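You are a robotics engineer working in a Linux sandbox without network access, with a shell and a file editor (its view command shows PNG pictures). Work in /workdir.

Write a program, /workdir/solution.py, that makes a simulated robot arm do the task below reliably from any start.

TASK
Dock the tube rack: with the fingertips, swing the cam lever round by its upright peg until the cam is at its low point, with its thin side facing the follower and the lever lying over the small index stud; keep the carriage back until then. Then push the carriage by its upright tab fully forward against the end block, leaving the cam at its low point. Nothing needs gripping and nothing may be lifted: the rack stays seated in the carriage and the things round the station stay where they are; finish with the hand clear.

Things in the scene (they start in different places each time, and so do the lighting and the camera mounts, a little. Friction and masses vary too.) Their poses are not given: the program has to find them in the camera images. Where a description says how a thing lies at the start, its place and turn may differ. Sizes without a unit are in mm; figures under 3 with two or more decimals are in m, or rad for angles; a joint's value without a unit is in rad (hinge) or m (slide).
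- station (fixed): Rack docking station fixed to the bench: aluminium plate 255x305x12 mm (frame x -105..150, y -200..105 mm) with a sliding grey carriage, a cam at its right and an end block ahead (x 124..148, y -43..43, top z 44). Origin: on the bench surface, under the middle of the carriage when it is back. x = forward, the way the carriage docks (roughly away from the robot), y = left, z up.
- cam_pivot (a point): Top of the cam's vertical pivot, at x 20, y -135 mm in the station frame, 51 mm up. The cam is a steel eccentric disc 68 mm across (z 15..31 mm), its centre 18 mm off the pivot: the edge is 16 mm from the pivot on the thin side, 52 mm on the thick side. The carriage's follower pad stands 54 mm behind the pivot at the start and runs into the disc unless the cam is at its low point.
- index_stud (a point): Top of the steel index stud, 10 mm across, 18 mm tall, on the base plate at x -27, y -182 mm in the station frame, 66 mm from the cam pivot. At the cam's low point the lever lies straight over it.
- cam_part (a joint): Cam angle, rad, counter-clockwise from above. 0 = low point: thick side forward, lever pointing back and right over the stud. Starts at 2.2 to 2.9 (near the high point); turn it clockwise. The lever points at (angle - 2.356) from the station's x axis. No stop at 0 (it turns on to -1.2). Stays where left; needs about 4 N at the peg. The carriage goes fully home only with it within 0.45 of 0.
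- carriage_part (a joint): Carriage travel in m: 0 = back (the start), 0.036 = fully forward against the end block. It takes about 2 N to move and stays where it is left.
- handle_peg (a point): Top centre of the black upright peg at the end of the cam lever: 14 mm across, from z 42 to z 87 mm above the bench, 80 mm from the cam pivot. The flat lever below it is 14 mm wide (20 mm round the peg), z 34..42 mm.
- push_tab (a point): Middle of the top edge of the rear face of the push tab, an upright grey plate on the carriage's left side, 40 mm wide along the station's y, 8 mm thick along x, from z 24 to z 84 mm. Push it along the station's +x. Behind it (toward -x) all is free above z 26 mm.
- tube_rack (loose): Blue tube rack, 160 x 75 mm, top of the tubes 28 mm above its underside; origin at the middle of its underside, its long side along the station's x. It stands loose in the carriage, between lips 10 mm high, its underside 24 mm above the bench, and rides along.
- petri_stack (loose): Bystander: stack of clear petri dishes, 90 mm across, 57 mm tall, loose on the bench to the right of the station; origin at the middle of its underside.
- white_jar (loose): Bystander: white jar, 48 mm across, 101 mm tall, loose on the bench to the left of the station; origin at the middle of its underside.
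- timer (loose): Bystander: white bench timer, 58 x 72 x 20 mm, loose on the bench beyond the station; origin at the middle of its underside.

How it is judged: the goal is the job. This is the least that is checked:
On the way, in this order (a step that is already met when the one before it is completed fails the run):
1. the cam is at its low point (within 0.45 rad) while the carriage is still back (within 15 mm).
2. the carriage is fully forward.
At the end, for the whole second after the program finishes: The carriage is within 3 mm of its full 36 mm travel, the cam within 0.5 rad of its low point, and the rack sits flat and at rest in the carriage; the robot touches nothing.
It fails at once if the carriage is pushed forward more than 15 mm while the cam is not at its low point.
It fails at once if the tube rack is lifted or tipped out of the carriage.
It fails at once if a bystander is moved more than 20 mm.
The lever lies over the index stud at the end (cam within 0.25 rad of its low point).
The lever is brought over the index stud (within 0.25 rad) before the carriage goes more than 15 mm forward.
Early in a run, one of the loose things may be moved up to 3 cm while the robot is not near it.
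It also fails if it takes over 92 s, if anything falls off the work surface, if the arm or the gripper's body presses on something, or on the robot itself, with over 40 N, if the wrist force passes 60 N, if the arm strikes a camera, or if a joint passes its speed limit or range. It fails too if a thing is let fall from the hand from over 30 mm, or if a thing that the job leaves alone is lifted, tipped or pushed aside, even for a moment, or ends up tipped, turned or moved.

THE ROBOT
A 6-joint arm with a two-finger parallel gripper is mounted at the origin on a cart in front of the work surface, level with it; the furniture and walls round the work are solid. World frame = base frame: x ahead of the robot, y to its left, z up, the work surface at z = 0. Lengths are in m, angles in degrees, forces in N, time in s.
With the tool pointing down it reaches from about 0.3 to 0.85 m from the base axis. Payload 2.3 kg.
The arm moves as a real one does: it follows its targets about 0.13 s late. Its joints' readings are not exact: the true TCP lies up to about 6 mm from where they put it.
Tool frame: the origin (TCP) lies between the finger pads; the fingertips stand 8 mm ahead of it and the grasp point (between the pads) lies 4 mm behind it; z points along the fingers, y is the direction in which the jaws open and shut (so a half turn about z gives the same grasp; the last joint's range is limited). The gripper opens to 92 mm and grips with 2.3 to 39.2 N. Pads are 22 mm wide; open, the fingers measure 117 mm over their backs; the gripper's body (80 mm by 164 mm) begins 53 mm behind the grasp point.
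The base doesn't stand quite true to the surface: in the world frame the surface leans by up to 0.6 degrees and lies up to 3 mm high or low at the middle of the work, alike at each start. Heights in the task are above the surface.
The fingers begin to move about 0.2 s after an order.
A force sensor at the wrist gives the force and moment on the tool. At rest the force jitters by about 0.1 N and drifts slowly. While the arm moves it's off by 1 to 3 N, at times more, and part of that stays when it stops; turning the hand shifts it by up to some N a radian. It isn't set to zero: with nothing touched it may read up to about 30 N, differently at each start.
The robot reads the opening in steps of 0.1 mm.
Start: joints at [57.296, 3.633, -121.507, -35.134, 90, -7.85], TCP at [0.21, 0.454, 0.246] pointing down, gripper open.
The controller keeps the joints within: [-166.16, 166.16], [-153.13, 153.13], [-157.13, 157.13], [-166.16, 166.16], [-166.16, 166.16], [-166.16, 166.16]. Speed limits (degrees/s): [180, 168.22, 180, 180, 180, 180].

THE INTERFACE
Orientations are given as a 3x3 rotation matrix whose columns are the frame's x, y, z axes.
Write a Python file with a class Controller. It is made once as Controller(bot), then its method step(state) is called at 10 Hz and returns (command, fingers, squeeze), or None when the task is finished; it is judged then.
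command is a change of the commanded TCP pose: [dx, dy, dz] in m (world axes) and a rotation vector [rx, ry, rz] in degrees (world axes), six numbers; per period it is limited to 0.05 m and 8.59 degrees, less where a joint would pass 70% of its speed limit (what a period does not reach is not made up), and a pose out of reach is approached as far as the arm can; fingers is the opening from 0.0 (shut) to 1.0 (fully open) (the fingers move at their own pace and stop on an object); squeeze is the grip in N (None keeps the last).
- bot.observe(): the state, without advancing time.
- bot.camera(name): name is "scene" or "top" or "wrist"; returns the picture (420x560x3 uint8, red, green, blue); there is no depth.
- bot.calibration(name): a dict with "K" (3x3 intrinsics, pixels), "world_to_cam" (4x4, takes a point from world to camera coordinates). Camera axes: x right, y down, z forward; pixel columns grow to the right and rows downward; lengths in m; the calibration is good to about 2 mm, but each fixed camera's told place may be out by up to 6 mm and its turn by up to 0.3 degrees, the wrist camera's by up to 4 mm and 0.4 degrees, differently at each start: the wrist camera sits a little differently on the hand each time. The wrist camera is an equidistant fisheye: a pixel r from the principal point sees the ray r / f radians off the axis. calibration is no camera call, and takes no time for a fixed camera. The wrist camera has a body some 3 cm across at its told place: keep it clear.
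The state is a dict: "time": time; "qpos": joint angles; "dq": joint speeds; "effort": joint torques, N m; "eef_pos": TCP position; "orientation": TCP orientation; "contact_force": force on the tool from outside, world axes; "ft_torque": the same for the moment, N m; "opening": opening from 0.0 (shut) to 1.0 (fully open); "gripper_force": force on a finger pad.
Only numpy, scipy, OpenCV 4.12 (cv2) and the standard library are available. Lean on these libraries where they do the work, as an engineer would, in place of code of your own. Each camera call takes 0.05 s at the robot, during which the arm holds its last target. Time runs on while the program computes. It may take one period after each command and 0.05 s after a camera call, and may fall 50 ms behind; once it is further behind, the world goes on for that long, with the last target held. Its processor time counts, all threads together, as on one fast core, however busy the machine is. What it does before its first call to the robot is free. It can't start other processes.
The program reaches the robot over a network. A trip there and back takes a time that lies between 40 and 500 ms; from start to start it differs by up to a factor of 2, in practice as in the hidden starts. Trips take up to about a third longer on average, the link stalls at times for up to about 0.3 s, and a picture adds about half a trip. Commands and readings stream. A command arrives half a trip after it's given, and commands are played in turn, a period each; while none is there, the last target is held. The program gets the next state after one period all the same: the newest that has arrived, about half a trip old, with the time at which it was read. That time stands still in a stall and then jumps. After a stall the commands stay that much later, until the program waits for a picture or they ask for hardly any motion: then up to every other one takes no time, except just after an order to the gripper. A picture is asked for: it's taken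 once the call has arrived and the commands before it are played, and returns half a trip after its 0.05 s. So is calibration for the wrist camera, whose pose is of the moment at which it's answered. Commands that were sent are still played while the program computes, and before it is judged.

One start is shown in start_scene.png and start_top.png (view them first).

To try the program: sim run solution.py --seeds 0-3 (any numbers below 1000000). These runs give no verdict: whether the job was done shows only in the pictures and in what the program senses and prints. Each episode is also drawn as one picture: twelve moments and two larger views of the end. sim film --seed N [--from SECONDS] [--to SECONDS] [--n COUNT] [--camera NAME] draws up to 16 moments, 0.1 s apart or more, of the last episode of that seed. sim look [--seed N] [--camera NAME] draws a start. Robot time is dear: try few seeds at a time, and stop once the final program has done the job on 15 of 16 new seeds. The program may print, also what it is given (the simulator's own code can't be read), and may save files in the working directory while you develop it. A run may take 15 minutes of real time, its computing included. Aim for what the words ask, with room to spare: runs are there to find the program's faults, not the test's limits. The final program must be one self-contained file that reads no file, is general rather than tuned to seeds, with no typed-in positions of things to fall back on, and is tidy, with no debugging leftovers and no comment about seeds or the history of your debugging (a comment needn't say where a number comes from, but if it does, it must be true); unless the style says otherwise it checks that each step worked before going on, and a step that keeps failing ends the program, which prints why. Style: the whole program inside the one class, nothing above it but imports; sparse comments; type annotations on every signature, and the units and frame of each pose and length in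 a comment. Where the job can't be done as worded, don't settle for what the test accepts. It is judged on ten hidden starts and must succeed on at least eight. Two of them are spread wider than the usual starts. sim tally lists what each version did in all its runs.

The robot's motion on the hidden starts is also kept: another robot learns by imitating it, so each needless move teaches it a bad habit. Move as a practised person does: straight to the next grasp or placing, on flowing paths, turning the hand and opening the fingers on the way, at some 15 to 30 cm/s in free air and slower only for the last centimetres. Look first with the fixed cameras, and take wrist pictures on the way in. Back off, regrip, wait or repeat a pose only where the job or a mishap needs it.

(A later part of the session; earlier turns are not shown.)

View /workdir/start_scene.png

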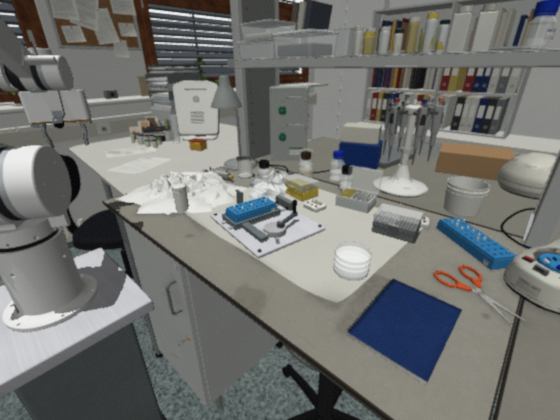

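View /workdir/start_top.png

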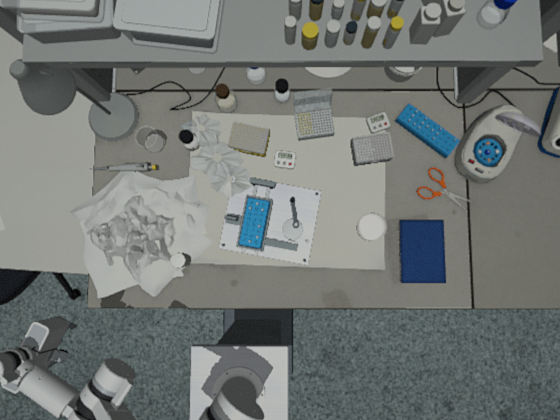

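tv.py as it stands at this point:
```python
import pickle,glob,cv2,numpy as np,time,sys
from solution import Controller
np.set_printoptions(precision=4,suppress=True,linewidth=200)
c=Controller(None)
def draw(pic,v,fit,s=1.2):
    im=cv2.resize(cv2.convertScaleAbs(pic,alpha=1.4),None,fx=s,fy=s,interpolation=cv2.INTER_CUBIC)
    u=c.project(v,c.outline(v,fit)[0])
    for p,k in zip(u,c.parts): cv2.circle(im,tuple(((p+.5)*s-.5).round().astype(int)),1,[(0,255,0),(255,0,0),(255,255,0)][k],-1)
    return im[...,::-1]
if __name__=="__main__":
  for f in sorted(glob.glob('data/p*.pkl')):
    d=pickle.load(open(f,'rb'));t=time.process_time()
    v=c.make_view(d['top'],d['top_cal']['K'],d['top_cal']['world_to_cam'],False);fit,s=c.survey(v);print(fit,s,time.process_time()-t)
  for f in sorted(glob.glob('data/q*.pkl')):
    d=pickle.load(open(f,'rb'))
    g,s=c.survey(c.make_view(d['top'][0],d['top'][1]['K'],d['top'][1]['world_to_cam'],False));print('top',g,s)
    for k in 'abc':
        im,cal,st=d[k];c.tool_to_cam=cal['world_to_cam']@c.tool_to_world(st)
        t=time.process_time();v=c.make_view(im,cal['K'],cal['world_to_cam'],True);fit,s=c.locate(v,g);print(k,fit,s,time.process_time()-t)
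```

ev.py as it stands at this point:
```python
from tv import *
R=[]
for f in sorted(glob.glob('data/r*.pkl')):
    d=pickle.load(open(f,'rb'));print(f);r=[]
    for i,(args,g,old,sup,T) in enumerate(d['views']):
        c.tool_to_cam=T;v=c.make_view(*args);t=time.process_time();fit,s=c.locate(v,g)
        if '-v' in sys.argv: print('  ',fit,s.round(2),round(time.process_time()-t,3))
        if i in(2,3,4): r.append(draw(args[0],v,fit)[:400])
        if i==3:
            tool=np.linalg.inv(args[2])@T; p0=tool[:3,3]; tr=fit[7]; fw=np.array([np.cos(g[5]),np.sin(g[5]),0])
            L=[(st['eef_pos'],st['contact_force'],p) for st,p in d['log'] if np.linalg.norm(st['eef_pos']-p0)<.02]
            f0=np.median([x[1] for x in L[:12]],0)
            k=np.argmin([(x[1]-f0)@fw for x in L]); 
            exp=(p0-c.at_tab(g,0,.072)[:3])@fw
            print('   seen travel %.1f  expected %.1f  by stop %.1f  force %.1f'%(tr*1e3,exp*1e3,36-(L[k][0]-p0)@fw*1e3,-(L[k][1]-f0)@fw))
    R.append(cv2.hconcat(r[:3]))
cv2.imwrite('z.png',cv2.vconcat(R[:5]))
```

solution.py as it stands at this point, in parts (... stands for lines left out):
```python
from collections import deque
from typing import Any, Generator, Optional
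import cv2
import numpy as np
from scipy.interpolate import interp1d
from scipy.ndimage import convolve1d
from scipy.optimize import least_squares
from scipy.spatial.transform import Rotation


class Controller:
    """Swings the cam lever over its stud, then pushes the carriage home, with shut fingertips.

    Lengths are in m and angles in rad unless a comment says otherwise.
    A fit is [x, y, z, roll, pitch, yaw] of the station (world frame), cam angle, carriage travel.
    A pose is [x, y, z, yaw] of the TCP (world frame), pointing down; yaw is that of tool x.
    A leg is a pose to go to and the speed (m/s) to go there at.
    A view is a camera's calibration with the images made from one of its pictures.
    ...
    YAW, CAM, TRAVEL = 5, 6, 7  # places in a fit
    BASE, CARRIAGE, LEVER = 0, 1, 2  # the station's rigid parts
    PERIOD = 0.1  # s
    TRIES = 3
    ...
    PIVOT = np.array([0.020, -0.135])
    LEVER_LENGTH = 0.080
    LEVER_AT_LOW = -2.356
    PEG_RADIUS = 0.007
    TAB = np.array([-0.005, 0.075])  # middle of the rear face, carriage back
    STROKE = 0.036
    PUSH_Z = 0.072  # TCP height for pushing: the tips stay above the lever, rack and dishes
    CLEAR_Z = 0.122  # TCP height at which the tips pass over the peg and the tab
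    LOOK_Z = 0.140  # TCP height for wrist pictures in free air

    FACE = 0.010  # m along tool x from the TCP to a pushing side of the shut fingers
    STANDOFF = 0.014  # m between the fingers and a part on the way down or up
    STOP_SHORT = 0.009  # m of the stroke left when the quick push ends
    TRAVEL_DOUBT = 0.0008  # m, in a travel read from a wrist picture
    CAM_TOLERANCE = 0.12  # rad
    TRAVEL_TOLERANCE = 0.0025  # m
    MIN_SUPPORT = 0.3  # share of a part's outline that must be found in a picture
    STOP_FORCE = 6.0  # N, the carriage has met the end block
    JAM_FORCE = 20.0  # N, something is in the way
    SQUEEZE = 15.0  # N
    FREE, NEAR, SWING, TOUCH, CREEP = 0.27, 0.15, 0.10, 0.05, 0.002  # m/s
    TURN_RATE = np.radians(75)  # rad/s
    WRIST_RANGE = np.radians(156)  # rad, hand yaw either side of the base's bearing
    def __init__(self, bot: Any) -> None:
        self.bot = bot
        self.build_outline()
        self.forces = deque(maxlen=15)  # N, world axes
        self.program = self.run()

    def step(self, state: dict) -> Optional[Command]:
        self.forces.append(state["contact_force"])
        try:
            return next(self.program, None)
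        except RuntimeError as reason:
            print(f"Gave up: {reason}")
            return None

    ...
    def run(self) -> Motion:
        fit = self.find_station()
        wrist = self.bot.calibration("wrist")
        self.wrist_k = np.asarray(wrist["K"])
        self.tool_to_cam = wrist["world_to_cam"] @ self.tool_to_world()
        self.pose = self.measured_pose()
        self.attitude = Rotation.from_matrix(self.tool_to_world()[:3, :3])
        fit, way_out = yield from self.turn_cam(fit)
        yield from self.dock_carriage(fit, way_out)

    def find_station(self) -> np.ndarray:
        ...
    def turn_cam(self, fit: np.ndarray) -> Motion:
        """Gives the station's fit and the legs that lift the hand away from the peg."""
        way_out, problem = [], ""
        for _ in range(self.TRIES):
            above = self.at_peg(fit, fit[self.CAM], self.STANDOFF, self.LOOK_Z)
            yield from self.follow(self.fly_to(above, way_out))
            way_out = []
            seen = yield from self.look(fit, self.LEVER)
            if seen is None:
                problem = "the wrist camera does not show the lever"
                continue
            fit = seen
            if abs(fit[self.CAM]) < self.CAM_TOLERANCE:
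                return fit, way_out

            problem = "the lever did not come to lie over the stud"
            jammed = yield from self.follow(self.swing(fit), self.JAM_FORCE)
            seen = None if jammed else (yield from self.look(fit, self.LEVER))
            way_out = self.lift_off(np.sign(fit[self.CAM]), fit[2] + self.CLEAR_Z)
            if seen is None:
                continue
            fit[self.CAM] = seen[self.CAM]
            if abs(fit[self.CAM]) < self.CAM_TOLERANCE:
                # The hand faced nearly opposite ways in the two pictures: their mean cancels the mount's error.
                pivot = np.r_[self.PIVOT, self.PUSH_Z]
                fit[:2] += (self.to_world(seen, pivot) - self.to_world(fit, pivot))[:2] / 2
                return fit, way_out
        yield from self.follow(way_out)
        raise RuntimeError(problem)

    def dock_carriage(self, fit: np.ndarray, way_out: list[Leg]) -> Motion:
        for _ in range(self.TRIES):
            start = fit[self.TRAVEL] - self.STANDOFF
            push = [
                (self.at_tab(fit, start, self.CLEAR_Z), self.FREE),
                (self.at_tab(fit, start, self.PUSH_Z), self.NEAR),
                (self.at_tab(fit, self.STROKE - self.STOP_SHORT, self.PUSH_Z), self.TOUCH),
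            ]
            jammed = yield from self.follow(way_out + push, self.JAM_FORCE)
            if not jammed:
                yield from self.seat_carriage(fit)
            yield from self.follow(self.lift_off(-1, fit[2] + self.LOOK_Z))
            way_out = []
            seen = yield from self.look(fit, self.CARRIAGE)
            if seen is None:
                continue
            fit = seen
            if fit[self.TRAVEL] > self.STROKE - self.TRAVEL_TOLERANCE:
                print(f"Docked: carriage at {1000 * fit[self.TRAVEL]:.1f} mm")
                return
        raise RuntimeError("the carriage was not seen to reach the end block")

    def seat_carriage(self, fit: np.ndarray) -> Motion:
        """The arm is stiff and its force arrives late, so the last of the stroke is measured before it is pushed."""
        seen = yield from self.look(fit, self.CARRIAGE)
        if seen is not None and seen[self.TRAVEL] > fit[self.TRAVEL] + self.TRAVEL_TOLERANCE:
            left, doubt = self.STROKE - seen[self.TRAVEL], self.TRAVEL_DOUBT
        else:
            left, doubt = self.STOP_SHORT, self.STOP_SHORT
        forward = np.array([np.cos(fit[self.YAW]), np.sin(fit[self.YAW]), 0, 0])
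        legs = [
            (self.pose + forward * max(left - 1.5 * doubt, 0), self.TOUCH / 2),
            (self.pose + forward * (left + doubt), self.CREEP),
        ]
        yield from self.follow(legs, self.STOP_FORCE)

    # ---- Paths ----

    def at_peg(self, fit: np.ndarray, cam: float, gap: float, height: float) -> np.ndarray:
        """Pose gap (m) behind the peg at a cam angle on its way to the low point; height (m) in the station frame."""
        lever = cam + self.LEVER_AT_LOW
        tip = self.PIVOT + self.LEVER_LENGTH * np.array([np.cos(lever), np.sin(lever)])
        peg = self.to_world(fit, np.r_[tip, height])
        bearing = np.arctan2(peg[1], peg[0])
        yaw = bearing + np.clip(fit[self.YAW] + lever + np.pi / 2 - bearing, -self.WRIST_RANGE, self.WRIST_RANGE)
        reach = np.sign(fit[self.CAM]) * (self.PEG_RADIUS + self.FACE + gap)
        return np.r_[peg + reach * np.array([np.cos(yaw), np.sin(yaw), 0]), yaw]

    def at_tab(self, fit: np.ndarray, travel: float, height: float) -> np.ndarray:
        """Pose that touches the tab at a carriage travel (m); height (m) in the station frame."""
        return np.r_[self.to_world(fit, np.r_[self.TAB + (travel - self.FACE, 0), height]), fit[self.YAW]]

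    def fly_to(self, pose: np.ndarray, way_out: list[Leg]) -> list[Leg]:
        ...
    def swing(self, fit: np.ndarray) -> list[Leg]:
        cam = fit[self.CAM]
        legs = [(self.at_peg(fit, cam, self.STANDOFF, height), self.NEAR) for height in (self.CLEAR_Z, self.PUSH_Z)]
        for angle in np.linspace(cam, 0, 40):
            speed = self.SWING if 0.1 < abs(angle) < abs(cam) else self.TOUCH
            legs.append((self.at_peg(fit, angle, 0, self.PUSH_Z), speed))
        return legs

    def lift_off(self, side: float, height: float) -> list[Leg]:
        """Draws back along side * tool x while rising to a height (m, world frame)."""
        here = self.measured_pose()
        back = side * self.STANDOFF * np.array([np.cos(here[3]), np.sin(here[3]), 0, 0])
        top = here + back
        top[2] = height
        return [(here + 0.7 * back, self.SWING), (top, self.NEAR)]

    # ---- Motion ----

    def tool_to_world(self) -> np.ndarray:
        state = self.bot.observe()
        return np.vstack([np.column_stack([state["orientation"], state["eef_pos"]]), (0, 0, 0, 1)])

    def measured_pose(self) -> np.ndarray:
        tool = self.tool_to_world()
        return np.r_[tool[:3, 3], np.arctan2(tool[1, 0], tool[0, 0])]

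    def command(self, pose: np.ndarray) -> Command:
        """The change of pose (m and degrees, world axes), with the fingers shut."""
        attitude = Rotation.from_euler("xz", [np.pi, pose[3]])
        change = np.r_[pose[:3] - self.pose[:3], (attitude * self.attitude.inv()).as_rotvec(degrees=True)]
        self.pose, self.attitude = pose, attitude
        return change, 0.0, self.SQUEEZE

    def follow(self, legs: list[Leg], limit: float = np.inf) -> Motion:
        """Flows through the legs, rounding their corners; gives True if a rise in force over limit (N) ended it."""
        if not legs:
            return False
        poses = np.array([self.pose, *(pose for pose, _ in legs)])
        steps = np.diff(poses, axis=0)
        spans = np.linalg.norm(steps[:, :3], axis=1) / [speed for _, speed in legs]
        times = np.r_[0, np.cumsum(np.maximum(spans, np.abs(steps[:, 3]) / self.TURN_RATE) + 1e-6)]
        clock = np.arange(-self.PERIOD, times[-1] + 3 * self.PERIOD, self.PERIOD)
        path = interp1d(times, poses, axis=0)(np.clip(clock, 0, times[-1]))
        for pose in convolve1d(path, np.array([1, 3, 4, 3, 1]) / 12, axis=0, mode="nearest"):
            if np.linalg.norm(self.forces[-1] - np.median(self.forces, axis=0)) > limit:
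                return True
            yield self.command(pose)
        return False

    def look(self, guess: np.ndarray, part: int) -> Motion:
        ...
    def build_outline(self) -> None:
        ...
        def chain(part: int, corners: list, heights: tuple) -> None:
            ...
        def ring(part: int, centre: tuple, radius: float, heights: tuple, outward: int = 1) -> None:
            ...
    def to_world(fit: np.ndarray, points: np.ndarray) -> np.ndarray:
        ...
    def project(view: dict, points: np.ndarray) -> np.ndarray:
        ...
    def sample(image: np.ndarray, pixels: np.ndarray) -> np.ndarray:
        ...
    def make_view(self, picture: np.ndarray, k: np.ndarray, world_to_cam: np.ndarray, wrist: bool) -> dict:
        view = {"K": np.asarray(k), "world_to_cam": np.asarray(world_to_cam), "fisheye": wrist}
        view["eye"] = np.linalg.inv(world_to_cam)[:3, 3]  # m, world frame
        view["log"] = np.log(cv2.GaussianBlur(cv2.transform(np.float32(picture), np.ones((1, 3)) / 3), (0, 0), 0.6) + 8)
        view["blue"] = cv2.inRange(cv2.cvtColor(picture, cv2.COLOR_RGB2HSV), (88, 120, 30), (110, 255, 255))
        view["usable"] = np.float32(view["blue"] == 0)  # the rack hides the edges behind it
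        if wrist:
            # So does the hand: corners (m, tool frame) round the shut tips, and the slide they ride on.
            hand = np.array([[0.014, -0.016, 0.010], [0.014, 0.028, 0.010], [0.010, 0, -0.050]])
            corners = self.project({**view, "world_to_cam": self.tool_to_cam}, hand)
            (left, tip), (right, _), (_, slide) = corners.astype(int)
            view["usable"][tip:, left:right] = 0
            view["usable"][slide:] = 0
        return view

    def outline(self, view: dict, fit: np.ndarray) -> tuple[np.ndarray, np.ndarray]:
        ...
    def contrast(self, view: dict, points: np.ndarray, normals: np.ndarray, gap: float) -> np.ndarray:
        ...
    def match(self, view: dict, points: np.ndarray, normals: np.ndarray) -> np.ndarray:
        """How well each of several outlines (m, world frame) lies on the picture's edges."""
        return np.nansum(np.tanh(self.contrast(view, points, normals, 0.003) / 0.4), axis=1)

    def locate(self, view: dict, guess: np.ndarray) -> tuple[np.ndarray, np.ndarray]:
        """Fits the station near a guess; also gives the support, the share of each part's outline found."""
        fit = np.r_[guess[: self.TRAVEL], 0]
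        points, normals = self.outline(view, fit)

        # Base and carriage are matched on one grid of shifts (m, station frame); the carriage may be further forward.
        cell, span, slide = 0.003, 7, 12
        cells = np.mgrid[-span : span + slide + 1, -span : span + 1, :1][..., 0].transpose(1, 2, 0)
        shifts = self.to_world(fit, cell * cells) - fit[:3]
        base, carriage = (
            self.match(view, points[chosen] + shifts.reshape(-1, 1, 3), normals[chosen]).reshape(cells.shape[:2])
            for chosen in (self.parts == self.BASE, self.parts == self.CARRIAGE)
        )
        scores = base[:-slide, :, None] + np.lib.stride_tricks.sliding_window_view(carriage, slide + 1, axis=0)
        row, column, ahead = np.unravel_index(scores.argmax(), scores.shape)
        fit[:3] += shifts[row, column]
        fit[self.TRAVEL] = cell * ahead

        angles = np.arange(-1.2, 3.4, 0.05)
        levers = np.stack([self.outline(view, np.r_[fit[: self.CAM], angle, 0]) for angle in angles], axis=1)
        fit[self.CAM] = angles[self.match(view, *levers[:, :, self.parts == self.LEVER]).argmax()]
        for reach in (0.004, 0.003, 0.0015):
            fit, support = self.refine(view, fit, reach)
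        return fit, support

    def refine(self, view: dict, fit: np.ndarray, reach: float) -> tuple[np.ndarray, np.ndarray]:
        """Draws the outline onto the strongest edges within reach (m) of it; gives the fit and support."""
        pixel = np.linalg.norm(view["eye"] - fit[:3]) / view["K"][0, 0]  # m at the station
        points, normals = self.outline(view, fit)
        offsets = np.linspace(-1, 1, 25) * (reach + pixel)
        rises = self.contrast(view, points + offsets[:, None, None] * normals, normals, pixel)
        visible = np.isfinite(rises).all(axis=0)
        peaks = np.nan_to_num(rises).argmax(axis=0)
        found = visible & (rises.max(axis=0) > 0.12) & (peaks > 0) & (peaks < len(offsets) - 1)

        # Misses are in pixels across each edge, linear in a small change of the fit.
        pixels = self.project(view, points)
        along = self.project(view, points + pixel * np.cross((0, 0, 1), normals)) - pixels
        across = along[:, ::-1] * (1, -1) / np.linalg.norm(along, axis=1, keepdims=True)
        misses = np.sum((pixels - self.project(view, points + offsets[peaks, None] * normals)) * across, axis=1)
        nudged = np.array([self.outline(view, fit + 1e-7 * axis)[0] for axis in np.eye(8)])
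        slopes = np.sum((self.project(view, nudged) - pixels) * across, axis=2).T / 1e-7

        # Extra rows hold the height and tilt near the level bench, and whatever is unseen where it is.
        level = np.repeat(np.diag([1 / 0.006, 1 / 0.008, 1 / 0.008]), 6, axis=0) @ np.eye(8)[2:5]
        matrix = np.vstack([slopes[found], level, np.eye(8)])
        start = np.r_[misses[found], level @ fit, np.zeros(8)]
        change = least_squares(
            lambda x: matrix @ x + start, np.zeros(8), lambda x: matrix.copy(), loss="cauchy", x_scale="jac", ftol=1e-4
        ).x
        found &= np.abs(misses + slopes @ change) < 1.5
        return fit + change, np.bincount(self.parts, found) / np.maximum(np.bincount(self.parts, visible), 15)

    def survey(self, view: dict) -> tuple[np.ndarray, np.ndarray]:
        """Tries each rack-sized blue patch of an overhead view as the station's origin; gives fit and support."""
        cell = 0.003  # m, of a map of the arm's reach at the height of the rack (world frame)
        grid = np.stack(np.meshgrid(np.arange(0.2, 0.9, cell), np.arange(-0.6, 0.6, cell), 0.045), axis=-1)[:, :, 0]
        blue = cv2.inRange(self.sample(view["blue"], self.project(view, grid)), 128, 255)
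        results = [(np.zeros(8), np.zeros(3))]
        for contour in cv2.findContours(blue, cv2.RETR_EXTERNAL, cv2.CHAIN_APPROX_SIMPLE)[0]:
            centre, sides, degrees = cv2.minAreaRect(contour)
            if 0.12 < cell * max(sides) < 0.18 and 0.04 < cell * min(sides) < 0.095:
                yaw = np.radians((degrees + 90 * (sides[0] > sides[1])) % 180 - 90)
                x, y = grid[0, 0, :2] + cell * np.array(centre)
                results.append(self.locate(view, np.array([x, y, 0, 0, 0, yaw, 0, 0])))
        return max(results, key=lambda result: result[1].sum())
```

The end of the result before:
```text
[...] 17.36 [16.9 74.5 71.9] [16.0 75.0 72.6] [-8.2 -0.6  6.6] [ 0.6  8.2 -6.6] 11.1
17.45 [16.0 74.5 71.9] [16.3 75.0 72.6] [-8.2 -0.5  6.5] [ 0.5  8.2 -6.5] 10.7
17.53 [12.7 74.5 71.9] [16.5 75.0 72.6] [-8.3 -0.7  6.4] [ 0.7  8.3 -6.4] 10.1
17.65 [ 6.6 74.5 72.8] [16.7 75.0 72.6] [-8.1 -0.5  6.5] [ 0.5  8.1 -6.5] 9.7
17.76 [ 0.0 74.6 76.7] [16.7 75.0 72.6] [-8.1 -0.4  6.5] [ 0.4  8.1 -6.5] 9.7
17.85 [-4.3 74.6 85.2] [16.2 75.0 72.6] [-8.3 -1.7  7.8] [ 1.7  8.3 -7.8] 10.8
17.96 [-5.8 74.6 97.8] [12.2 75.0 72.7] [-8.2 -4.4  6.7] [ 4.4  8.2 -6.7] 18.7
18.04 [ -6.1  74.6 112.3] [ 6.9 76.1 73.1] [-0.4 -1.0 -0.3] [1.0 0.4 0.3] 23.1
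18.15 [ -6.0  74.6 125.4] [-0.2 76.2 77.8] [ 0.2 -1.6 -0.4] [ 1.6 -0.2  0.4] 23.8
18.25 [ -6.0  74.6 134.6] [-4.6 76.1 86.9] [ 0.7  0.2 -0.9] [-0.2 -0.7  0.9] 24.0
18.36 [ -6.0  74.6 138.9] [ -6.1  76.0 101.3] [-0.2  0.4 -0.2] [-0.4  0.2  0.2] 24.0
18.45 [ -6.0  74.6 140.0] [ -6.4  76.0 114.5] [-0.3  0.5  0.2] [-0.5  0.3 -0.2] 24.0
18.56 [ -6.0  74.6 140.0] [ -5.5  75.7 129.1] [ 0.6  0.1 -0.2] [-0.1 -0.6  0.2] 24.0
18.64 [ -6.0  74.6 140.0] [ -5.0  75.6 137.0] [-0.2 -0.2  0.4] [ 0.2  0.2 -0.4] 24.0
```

```bash
cd /workdir; python3 - <<'E'
s=open('solution.py').read()
a=s.index('    def dock_carriage('); b=s.index('    # ---- Paths ----')
s=s[:a]+'''    def dock_carriage(self, fit: np.ndarray, way_out: list[Leg]) -> Motion:
        """Pushes with the back of a softly held finger, which gives way once the carriage is at the block."""
        self.opening = self.PUSH_OPENING
        for _ in range(self.TRIES):
            start = fit[self.TRAVEL] - self.STANDOFF
            push = [
                (self.at_tab(fit, start, self.CLEAR_Z), self.FREE),
                (self.at_tab(fit, start, self.PUSH_Z), self.NEAR),
                (self.at_tab(fit, self.STROKE - self.OVERTRAVEL, self.PUSH_Z), self.TOUCH),
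                (self.at_tab(fit, self.STROKE + self.OVERTRAVEL, self.PUSH_Z), self.SEAT),
            ]
            jammed = yield from self.follow(way_out + push, self.JAM_FORCE)
            way_out = []
            back = -(self.OVERTRAVEL + self.STANDOFF) * self.heading(fit[self.YAW])
            yield from self.follow(self.lift_off(jammed, back, fit[2] + self.LOOK_Z))
            gave_way = min(state["opening"] for state in self.recent) * self.FULL_OPENING < self.opening - 0.002
            seen = yield from self.look(fit, self.CARRIAGE)
            if seen is not None:
                fit = seen
                if fit[self.TRAVEL] > self.STROKE - self.TRAVEL_TOLERANCE:
                    print(f"Docked: the carriage is seen at {1000 * fit[self.TRAVEL]:.1f} mm")
                    return
            elif gave_way and not jammed:
                print("Docked: the carriage was felt to stop")
                return
        raise RuntimeError("the carriage did not reach the end block")

'''+s[b:]
a=s.index('    def lift_off('); b=s.index('    # ---- Motion ----')
s=s[:a]+'''    def lift_off(self, jammed: bool, back: np.ndarray, height: float) -> list[Leg]:
        """Draws back by a shift of pose, then rises to a height (m, world frame)."""
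        here = self.measured_pose() if jammed else self.pose
        top = here + back
        top[2] = height
        return [(here + 0.8 * back, self.SWING), (top, self.NEAR)]

    @staticmethod
    def heading(yaw: float) -> np.ndarray:
        """A level shift of pose by 1 m toward a yaw (world frame)."""
        return np.array([np.cos(yaw), np.sin(yaw), 0, 0])

'''+s[b:]
def rep(a,b):
    global s
    assert a in s,a
    s=s.replace(a,b)
rep('''            way_out = self.lift_off(np.sign(fit[self.CAM]), fit[2] + self.CLEAR_Z)
''','''            back = np.sign(fit[self.CAM]) * self.STANDOFF * self.heading(self.pose[3])
            way_out = self.lift_off(jammed, back, fit[2] + self.CLEAR_Z)
''')
rep("return np.r_[peg + reach * np.array([np.cos(yaw), np.sin(yaw), 0]), yaw]","return np.r_[peg, yaw] + reach * self.heading(yaw)")
rep('''        """Pose that touches the tab at a carriage travel (m); height (m) in the station frame."""
        return np.r_[self.to_world(fit, np.r_[self.TAB + (travel - self.FACE, 0), height]), fit[self.YAW]]
''','''        """Pose with a finger's back on the tab at a carriage travel (m); height (m) in the station frame."""
        place = self.TAB + (travel - self.FACE - self.PUSH_OPENING / 2, 0)
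        return np.r_[self.to_world(fit, np.r_[place, height]), fit[self.YAW] - np.pi / 2]
''')
rep('''        """The change of pose (m and degrees, world axes), with the fingers shut."""''','''        """The command that takes the target to a pose: its change in m and degrees, world axes."""''')
rep("return change, 0.0, self.SQUEEZE","return change, self.opening / self.FULL_OPENING, self.SQUEEZE")
rep('''            if np.linalg.norm(self.forces[-1] - np.median(self.forces, axis=0)) > limit:
''','''            forces = [state["contact_force"] for state in self.recent]
            if np.linalg.norm(forces[-1] - np.median(forces, axis=0)) > limit:
''')
rep('''        self.forces = deque(maxlen=15)  # N, world axes
''','''        self.recent = deque(maxlen=18)  # the latest states
        self.opening = 0.0  # m, as ordered
''')
rep('self.forces.append(state["contact_force"])','self.recent.append(state)')
a=s.index('    FACE = 0.010'); b=s.index('    TURN_RATE')
s=s[:a]+'''    FULL_OPENING = 0.092  # m
    PUSH_OPENING = 0.036  # m; a finger can give way by half of this
    SQUEEZE = 4.5  # N; a finger gives way at about twice this
    FACE = 0.010  # m from the TCP to any side of the shut fingertips
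    STANDOFF = 0.014  # m between the fingers and a part on the way down or up
    OVERTRAVEL = 0.008  # m that the hand goes on past the end of the stroke
    CAM_TOLERANCE = 0.12  # rad
    TRAVEL_TOLERANCE = 0.0025  # m
    MIN_SUPPORT = 0.4  # share of a part's outline that must be found in a picture
    JAM_FORCE = 20.0  # N, something is in the way

    FREE, NEAR, SWING, TOUCH, SEAT = 0.27, 0.15, 0.10, 0.05, 0.025  # m/s
'''+s[b:]
rep('"""Swings the cam lever over its stud, then pushes the carriage home, with shut fingertips.','"""Swings the cam lever over its stud with shut fingertips, then pushes the carriage home.')
rep('''            # So does the hand: corners (m, tool frame) round the shut tips, and the slide they ride on.
            hand = np.array([[0.014, -0.016, 0.010], [0.014, 0.028, 0.010], [0.010, 0, -0.050]])
''','''            # So does the hand: corners (m, tool frame) round the fingertips, and the slide they ride on.
            half = self.opening / 2
            hand = np.array([[0.014, -0.016 - half, 0.010], [0.014, 0.028 + half, 0.010], [0.010, 0, -0.050]])
''')
open('solution.py','w').write(s)
E
rm data/r*; cat solution.py tail.py > dev.py && sim run dev.py --seeds 8-13
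```

```text
seed 8: ran (14.81 s, 0.12 s of it while the program computed)
  peaks (forces smoothed over 0.04 s; joint_speed as a share of its limit): {'wrist_N': 12.05, 'joint_speed': 0.38}
  printed:
    0.27 [ 0.5144 -0.0547 -0.0028  0.     -0.0007  0.141   2.2857 -0.001 ] [0.98 0.88 0.95]
    4.42 [ 0.5168 -0.0515 -0.0021  0.0001  0.0014  0.135   2.2836 -0.0007] [0.85 0.78 1.  ]
    7.99 [ 0.5174 -0.0494  0.0029 -0.0008 -0.0022  0.1561 -0.0157  0.0004] [0.87 1.   1.  ]
    13.36 [ 0.5175 -0.0478 -0.0013 -0.0021 -0.0031  0.1411  3.3     0.0362] [0.89 0.96 0.  ]
    Docked: the carriage is seen at 36.2 mm
    /workdir/data/r19648_1475.pkl
seed 9: ran (14.59 s, 0.17 s of it while the program computed)
  peaks (forces smoothed over 0.04 s; joint_speed as a share of its limit): {'wrist_N': 12.68, 'joint_speed': 0.36}
  printed:
    0.29 [ 0.5464 -0.1279 -0.0019  0.0001 -0.0003  0.1333  2.2533 -0.0023] [0.91 0.92 0.95]
    4.48 [ 0.5439 -0.127   0.0003 -0.0019 -0.0026  0.1389  2.217  -0.0007] [0.97 0.91 1.  ]
    7.94 [ 0.5404 -0.1304  0.0035 -0.0018 -0.0018  0.1582  0.0099  0.0008] [0.83 0.87 1.  ]
    13.23 [ 0.5407 -0.128   0.0001 -0.0019 -0.0028  0.1382  3.25    0.0357] [0.98 0.92 0.  ]
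    Docked: the carriage is seen at 35.7 mm
    /workdir/data/r19645_1472.pkl
seed 10: ran (14.92 s, 0.11 s of it while the program computed)
  peaks (forces smoothed over 0.04 s; joint_speed as a share of its limit): {'wrist_N': 12.71, 'joint_speed': 0.39}
  printed:
    0.17 [ 0.4759 -0.1833 -0.0023 -0.0004 -0.0008 -0.1784  2.5234 -0.0002] [0.98 1.   0.9 ]
    4.38 [ 0.4753 -0.187  -0.0019  0.0004  0.0011 -0.1741  2.4855 -0.0001] [0.87 0.98 1.  ]
    8.26 [ 0.4769 -0.1832  0.0023  0.0018 -0.0012 -0.1485 -0.0203  0.0017] [0.65 0.87 1.  ]
    13.55 [ 0.4829 -0.1826 -0.0018 -0.0015 -0.0021 -0.1737  3.3204  0.0361] [0.75 0.92 0.12]
    Docked: the carriage is seen at 36.1 mm
    /workdir/data/r19645_1473.pkl
seed 11: ran (15.35 s)
  peaks (forces smoothed over 0.04 s; joint_speed as a share of its limit): {'wrist_N': 12.73, 'joint_speed': 0.39}
  printed:
    0.23 [ 0.4904 -0.1651 -0.0019 -0.0004 -0.0007 -0.2356  2.8956 -0.0007] [0.98 0.74 1.  ]
    4.46 [ 0.5043 -0.1637 -0.0019  0.0054 -0.0015 -0.2372  2.844  -0.0003] [0.87 0.8  1.  ]
    8.59 [ 0.4976 -0.1603  0.0016 -0.0012 -0.0008 -0.2177  0.058   0.0007] [0.79 0.53 1.  ]
    13.97 [ 0.5005 -0.1567 -0.0023 -0.0005 -0.0013 -0.2363  3.2382  0.0362] [0.72 0.91 0.  ]
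    Docked: the carriage is seen at 36.2 mm
    /workdir/data/r19651_1471.pkl
seed 12: ran (15.26 s)
  peaks (forces smoothed over 0.04 s; joint_speed as a share of its limit): {'wrist_N': 12.53, 'joint_speed': 0.39}
  printed:
    0.25 [ 0.5887 -0.0057 -0.0021  0.0001 -0.0005 -0.1641  2.8374 -0.0008] [0.76 0.85 0.88]
    4.23 [ 0.5885 -0.0056  0.0012  0.0003  0.0032 -0.1611  2.8115 -0.    ] [0.71 0.91 1.  ]
    8.38 [ 0.5892 -0.0082  0.0056  0.0031 -0.0019 -0.1403 -0.0288  0.0009] [0.79 0.94 1.  ]
    13.85 [ 0.59   -0.0069  0.0011 -0.0029 -0.0026 -0.1612  3.205   0.0364] [0.54 0.89 0.  ]
    Docked: the carriage is seen at 36.4 mm
    /workdir/data/r19666_1503.pkl
seed 13: ran (14.86 s)
  peaks (forces smoothed over 0.04 s; joint_speed as a share of its limit): {'wrist_N': 12.83, 'joint_speed': 0.4}
  printed:
    0.22 [ 0.5301 -0.0017 -0.0024  0.0003 -0.001  -0.1221  2.8539 -0.0006] [0.81 0.92 0.98]
    3.92 [ 0.5299  0.0009  0.0004  0.0043 -0.0013 -0.1179  2.8264  0.0001] [0.73 0.86 0.95]
    8.07 [ 0.5244 -0.004   0.0035 -0.0016 -0.001  -0.0957  0.0049  0.0015] [0.75 0.73 1.  ]
    13.47 [ 0.5252  0.0005 -0.0004 -0.0034 -0.0027 -0.1183  3.2755  0.036 ] [0.63 0.91 0.05]
    Docked: the carriage is seen at 36.0 mm
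    /workdir/data/r19665_1506.pkl
seed 8 drawn, picture: /workdir/pics/film_25_8.png
seed 9 drawn, picture: /workdir/pics/film_25_9.png
seed 10 drawn, picture: /workdir/pics/film_25_10.png
seed 11 drawn, picture: /workdir/pics/film_25_11.png
seed 12 drawn, picture: /workdir/pics/film_25_12.png
seed 13 drawn, picture: /workdir/pics/film_25_13.png
6 run
```

```bash
cd /workdir; cat > ev.py <<'E'
from tv import *
rng=np.random.default_rng(0);R=[]
for f in sorted(glob.glob('data/r*.pkl')):
    d=pickle.load(open(f,'rb'));r=[]
    L=d['log'];op=np.array([s['opening']*92 for s,_ in L]);k=np.argmax(op[30:]>35.5)+30
    q=np.array([s['qpos'] for s,_ in L])
    print(f,'give %.1f mm'%((36-op[k:].min())/2),'q6',q[:,5].min().round(),q[:,5].max().round(),'q3',q[:,2].min().round(),q[:,2].max().round())
    for i,(args,g,old,sup,T) in enumerate(d['views']):
        c.tool_to_cam=T;c.opening=.036 if i==3 else 0;v=c.make_view(*args);fit,s=c.locate(v,g)
        if i: r.append(draw(args[0],v,fit,1.15)[:385])
        E=[]
        for n in range(12):
            gg=fit.copy();gg[3:5]=0;gg[:2]+=rng.uniform(-.017,.017,2);gg[2]+=rng.uniform(-.007,.007);gg[5]+=rng.uniform(-1,1)*(.03 if i else .08)
            f2,s2=c.locate(v,gg);P=np.r_[c.PIVOT,.07]
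            E.append([1e3*np.linalg.norm((c.to_world(f2,P)-c.to_world(fit,P))[:2]),abs(f2[5]-fit[5]),abs(f2[6]-fit[6])*(i<3),1e3*abs(f2[7]-fit[7]),-s2[0],-s2[2 if i<3 else 1]])
        print('    ',i,np.max(E,0).round(3))
    R.append(cv2.hconcat(r[:3]))
cv2.imwrite('z.png',cv2.vconcat(R[-5:]))
E
OMP_NUM_THREADS=1 python3 ev.py; sim film --seed 11 --from 4.4 --to 13.4 --n 16 --camera wrist
```

View /workdir/z.png

```text
data/r19645_1472.pkl give 8.5 mm q6 -116.0 69.0 q3 -137.0 -86.0
     0 [15.853  0.064  0.01  12.279 -0.364 -0.8  ]
     1 [ 0.045  0.     0.001  0.053 -0.955 -1.   ]
     2 [  0.12    0.001   0.003 482.49   -0.808  -1.   ]
     3 [ 0.037  0.     0.     0.06  -0.965 -0.88 ]
data/r19645_1473.pkl give 6.9 mm q6 -123.0 80.0 q3 -145.0 -101.0
     0 [ 0.272  0.001  0.004  0.052 -0.975 -0.875]
     1 [ 0.074  0.     0.001  0.075 -0.854 -1.   ]
     2 [ 0.078  0.001  0.004  0.162 -0.615 -1.   ]
     3 [ 0.602  0.001  0.     0.929 -0.649 -0.901]
data/r19648_1475.pkl give 9.4 mm q6 -113.0 78.0 q3 -138.0 -98.0
     0 [15.178  0.07   0.03  11.165 -0.488 -0.675]
     1 [ 0.09   0.     0.002  0.071 -0.854 -1.   ]
     2 [  0.143   0.002   0.004 429.234  -0.827  -1.   ]
     3 [ 0.051  0.     0.     0.052 -0.825 -0.957]
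data/r19651_1471.pkl give 8.6 mm q6 -138.0 87.0 q3 -144.0 -100.0
     0 [ 0.148  0.001  0.018  0.348 -0.942 -0.85 ]
     1 [ 0.091  0.     0.002  0.094 -0.843 -1.   ]
     2 [  0.244   0.002   0.003 327.656  -0.729  -1.   ]
     3 [ 0.092  0.     0.     0.086 -0.684 -0.908]
data/r19665_1506.pkl give 8.5 mm q6 -126.0 98.0 q3 -136.0 -105.0
     0 [17.758  0.003  0.114 17.485 -0.264 -0.8  ]
     1 [ 0.047  0.     0.001  0.039 -0.719 -0.955]
     2 [   0.103    0.001    0.004 4116.056   -0.755   -1.   ]
     3 [ 0.12   0.     0.     0.097 -0.632 -0.906]
data/r19666_1503.pkl give 8.3 mm q6 -122.0 100.0 q3 -133.0 -94.0
     0 [20.751  0.019  0.096 19.757 -0.157 -0.725]
     1 [ 0.045  0.     0.001  0.036 -0.719 -1.   ]
     2 [   0.296    0.001    0.005 1081.415   -0.769   -1.   ]
     3 [32.392  0.001  0.    32.054 -0.    -0.88 ]
picture: /workdir/pics/part_0_11.png
```

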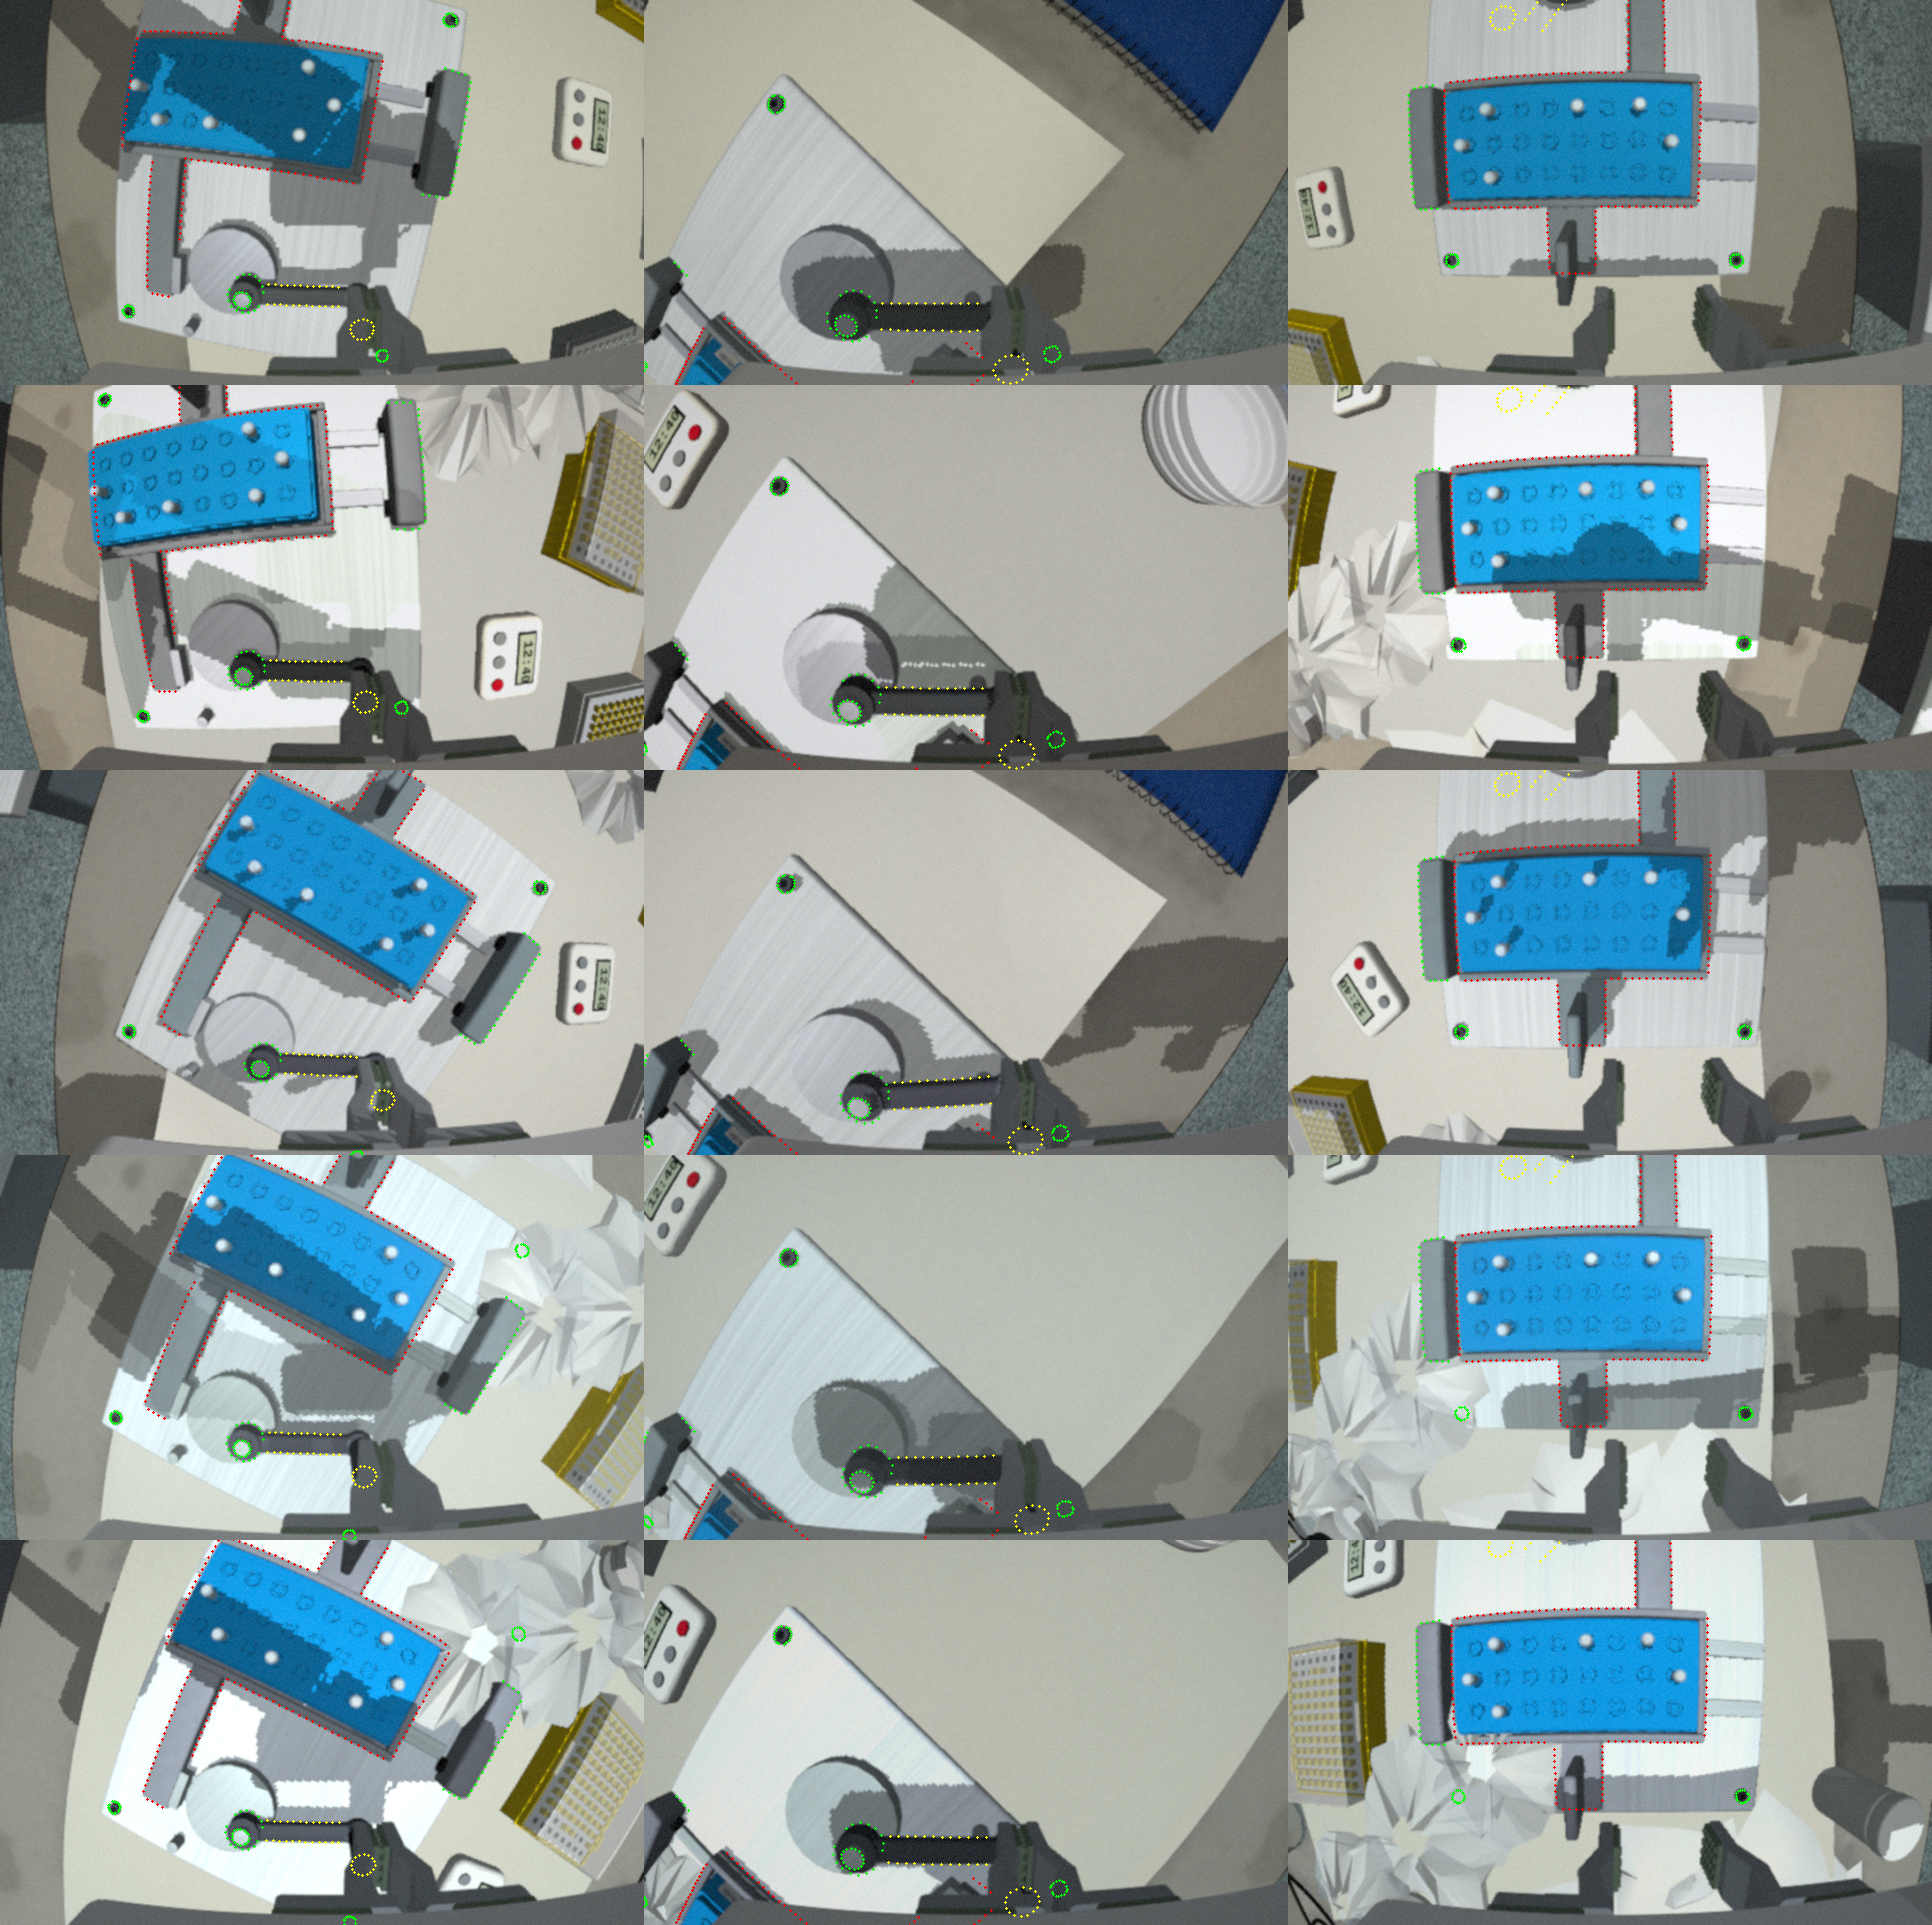

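```bash
cd /workdir; python3 - <<'E'
s=open('solution.py').read()
def rep(a,b):
    global s
    assert a in s,a
    s=s.replace(a,b)
a=s.index('        # Extra rows hold'); b=s.index('        found &= np.abs(misses + slopes')
s=s[:a]+'''        # Extra rows hold the height and tilt near the level bench, and whatever is unseen where it is.
        level = np.repeat(np.eye(8)[2:5] / [[0.006], [0.008], [0.008]], 6, axis=0)
        matrix = np.vstack([slopes[found], level, 10 * np.eye(8)])
        start = np.r_[misses[found], level @ fit, np.zeros(8)]
        most = np.array([0.01, 0.01, 0.01, 0.03, 0.03, 0.06, 0.12, 0.005])  # m and rad, as in a fit

        def residuals(change: np.ndarray) -> np.ndarray:
            return matrix @ change + start

        change = least_squares(residuals, np.zeros(8), bounds=(-most, most), loss="cauchy", x_scale=most, ftol=1e-4).x
'''+s[b:]
rep('''                results.append(self.locate(view, np.array([x, y, 0, 0, 0, yaw, 0, 0])))
''','''                for turn in (0, -0.06, 0.06):
                    results.append(self.locate(view, np.array([x, y, 0, 0, 0, yaw + turn, 0, 0])))
''')
rep("if 0.12 < cell * max(sides) < 0.18 and 0.04 < cell * min(sides) < 0.095:","if 0.12 < cell * max(sides) < 0.18 and 0.04 < cell * min(sides) < 0.095:  # m")
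rep('''            gave_way = min(state["opening"] for state in self.recent) * self.FULL_OPENING < self.opening - 0.002
''','''            gave_way = min(state["opening"] for state in self.recent) < 0.9 * self.opening / self.FULL_OPENING
''')
rep('''        return np.nansum(np.tanh(self.contrast(view, points, normals, 0.003) / 0.4), axis=1)''','''        rises = self.contrast(view, points, normals, gap=0.003)  # gap in m
        return np.nansum(np.tanh(rises / 0.4), axis=1)''')
rep("for reach in (0.004, 0.003, 0.0015):","for reach in (0.004, 0.003, 0.0015):  # m")
rep('''        view["log"] = np.log(cv2.GaussianBlur(cv2.transform(np.float32(picture), np.ones((1, 3)) / 3), (0, 0), 0.6) + 8)
''','''        grey = cv2.transform(np.float32(picture), np.ones((1, 3)) / 3)
        view["log"] = np.log(cv2.GaussianBlur(grey, (0, 0), 0.6) + 8)  # edges keep their contrast in shadow
''')
rep('''    def tool_to_world(self) -> np.ndarray:
''','''    def tool_to_world(self) -> np.ndarray:
        """The measured 4x4 transform (m) from the tool frame to the world frame."""
''')
rep('''self.tool_to_cam = wrist["world_to_cam"] @ self.tool_to_world()
''','''self.tool_to_cam = wrist["world_to_cam"] @ self.tool_to_world()  # m, tool frame to wrist camera
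''')
rep("        self.pose = self.measured_pose()\n","        self.pose = self.measured_pose()  # from here on, the commanded pose\n")
rep('''            fit = seen
            if abs(fit[self.CAM]) < self.CAM_TOLERANCE:
                return fit, way_out
''','''            fit = seen
            if abs(fit[self.CAM]) < self.CAM_TOLERANCE:
                return fit, way_out
''')
rep('''        fit, way_out = yield from self.turn_cam(fit)
''','''        fit, way_out = yield from self.turn_cam(fit)
        print(f"The cam is seen at {fit[self.CAM]:.2f} rad")
''')
open('solution.py','w').write(s)
E
OMP_NUM_THREADS=1 python3 ev.py
cat > tail3.py <<'E'

Base2=Controller
class Controller(Base2):
    n=0; m=0
    def swing(s,fit):
        s.n+=1; legs=super().swing(fit)
        if s.n==1: return legs[:30]
        if s.n==2: return legs+[(s.at_peg(fit,a,0,s.PUSH_Z),.05) for a in np.linspace(0,-.4,8)]
        return legs
    def at_tab(s,fit,t,h):
        s.m+=1
        return super().at_tab(fit,min(t,.025) if s.m<=4 else t,h)
E
mv data/r* old/; cat solution.py tail.py tail3.py > dev.py; sim run dev.py --seeds 1
```

View /workdir/pics/part_0_11.png

```text
data/r19645_1472.pkl give 8.5 mm q6 -116.0 69.0 q3 -137.0 -86.0
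     0 [15.941  0.064  0.009 12.312 -0.355 -0.775]
     1 [ 0.061  0.001  0.001  0.045 -0.955 -1.   ]
     2 [ 0.23   0.001  0.002 44.989 -0.808 -1.   ]
     3 [ 0.033  0.     0.     0.057 -0.965 -0.88 ]
data/r19645_1473.pkl give 6.9 mm q6 -123.0 80.0 q3 -145.0 -101.0
     0 [ 0.282  0.001  0.007  0.174 -0.967 -0.875]
     1 [ 0.058  0.     0.001  0.082 -0.854 -1.   ]
     2 [ 0.117  0.001  0.003  0.138 -0.635 -1.   ]
     3 [ 0.284  0.001  0.     0.326 -0.667 -0.901]
data/r19648_1475.pkl give 9.4 mm q6 -113.0 78.0 q3 -138.0 -98.0
     0 [15.039  0.07   0.016 11.135 -0.479 -0.675]
     1 [ 0.12   0.001  0.002  0.076 -0.843 -1.   ]
     2 [ 0.119  0.001  0.001 44.635 -0.827 -1.   ]
     3 [ 0.056  0.     0.     0.06  -0.825 -0.957]
data/r19651_1471.pkl give 8.6 mm q6 -138.0 87.0 q3 -144.0 -100.0
     0 [ 0.27   0.001  0.022  0.672 -0.934 -0.85 ]
     1 [ 0.068  0.     0.002  0.084 -0.843 -1.   ]
     2 [ 0.153  0.002  0.005 44.656 -0.75  -1.   ]
     3 [ 0.069  0.     0.     0.088 -0.702 -0.908]
data/r19665_1506.pkl give 8.5 mm q6 -126.0 98.0 q3 -136.0 -105.0
     0 [17.775  0.003  0.113 17.545 -0.264 -0.8  ]
     1 [ 0.047  0.     0.001  0.07  -0.719 -0.955]
     2 [ 0.12   0.001  0.002  6.22  -0.755 -1.   ]
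     3 [ 0.093  0.     0.     0.046 -0.632 -0.906]
data/r19666_1503.pkl give 8.3 mm q6 -122.0 100.0 q3 -133.0 -94.0
     0 [18.978  0.007  0.102 18.444 -0.182 -0.675]
     1 [ 0.038  0.     0.001  0.034 -0.708 -1.   ]
     2 [ 0.054  0.001  0.002  0.078 -0.75  -1.   ]
     3 [34.692  0.001  0.    34.391 -0.    -0.864]
seed 1: ran (23.92 s, 0.05 s of it while the program computed)
  peaks (forces smoothed over 0.04 s; joint_speed as a share of its limit): {'wrist_N': 11.62, 'joint_speed': 0.43}
  printed:
    0.17 [ 0.5457 -0.0277 -0.0024  0.0006 -0.0008  0.223   2.6072 -0.0011] [0.97 0.97 0.75]
    0.17 [ 0.5454 -0.0276 -0.0022  0.0006 -0.0009  0.222   2.5948 -0.0009] [0.95 0.96 0.8 ]
    0.23 [ 0.5455 -0.0276 -0.0022  0.0006 -0.0009  0.2234  2.5995 -0.0011] [0.98 0.99 0.78]
    3.92 [ 0.5499 -0.0354 -0.0003  0.0004  0.0019  0.2264  2.5672 -0.0001] [0.84 0.96 1.  ]
    6.88 [ 0.5496 -0.0299  0.0016  0.001  -0.0014  0.2361  0.756   0.0011] [0.82 0.9  1.  ]
    8.35 [ 0.5497 -0.0297  0.0011 -0.0027  0.0002  0.2341  0.7622  0.    ] [0.7  0.82 1.  ]
    11.31 [ 0.5511 -0.0311  0.002   0.0003 -0.0018  0.2492 -0.4507  0.0382] [0.75 0.11 1.  ]
    12.96 [ 0.5541 -0.0283  0.     -0.0007 -0.002   0.2321 -0.4295 -0.0003] [0.78 0.87 0.62]
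    14.93 [ 0.5501 -0.031   0.0032 -0.0029 -0.0012  0.2492  0.0019  0.0005] [0.75 0.76 0.95]
    The cam is seen at 0.00 rad
    19.29 [ 0.555  -0.029  -0.0014 -0.0006 -0.0006  0.2266  3.1964  0.0256] [0.81 0.83 0.06]
    22.57 [ 0.5548 -0.0294 -0.0019 -0.0019 -0.0021  0.2263  3.3767  0.0357] [0.84 0.82 0.05]
    Docked: the carriage is seen at 35.7 mm
    /workdir/data/r19816_1617.pkl
seed 1 drawn, picture: /workdir/pics/film_26_1.png
1 run
```

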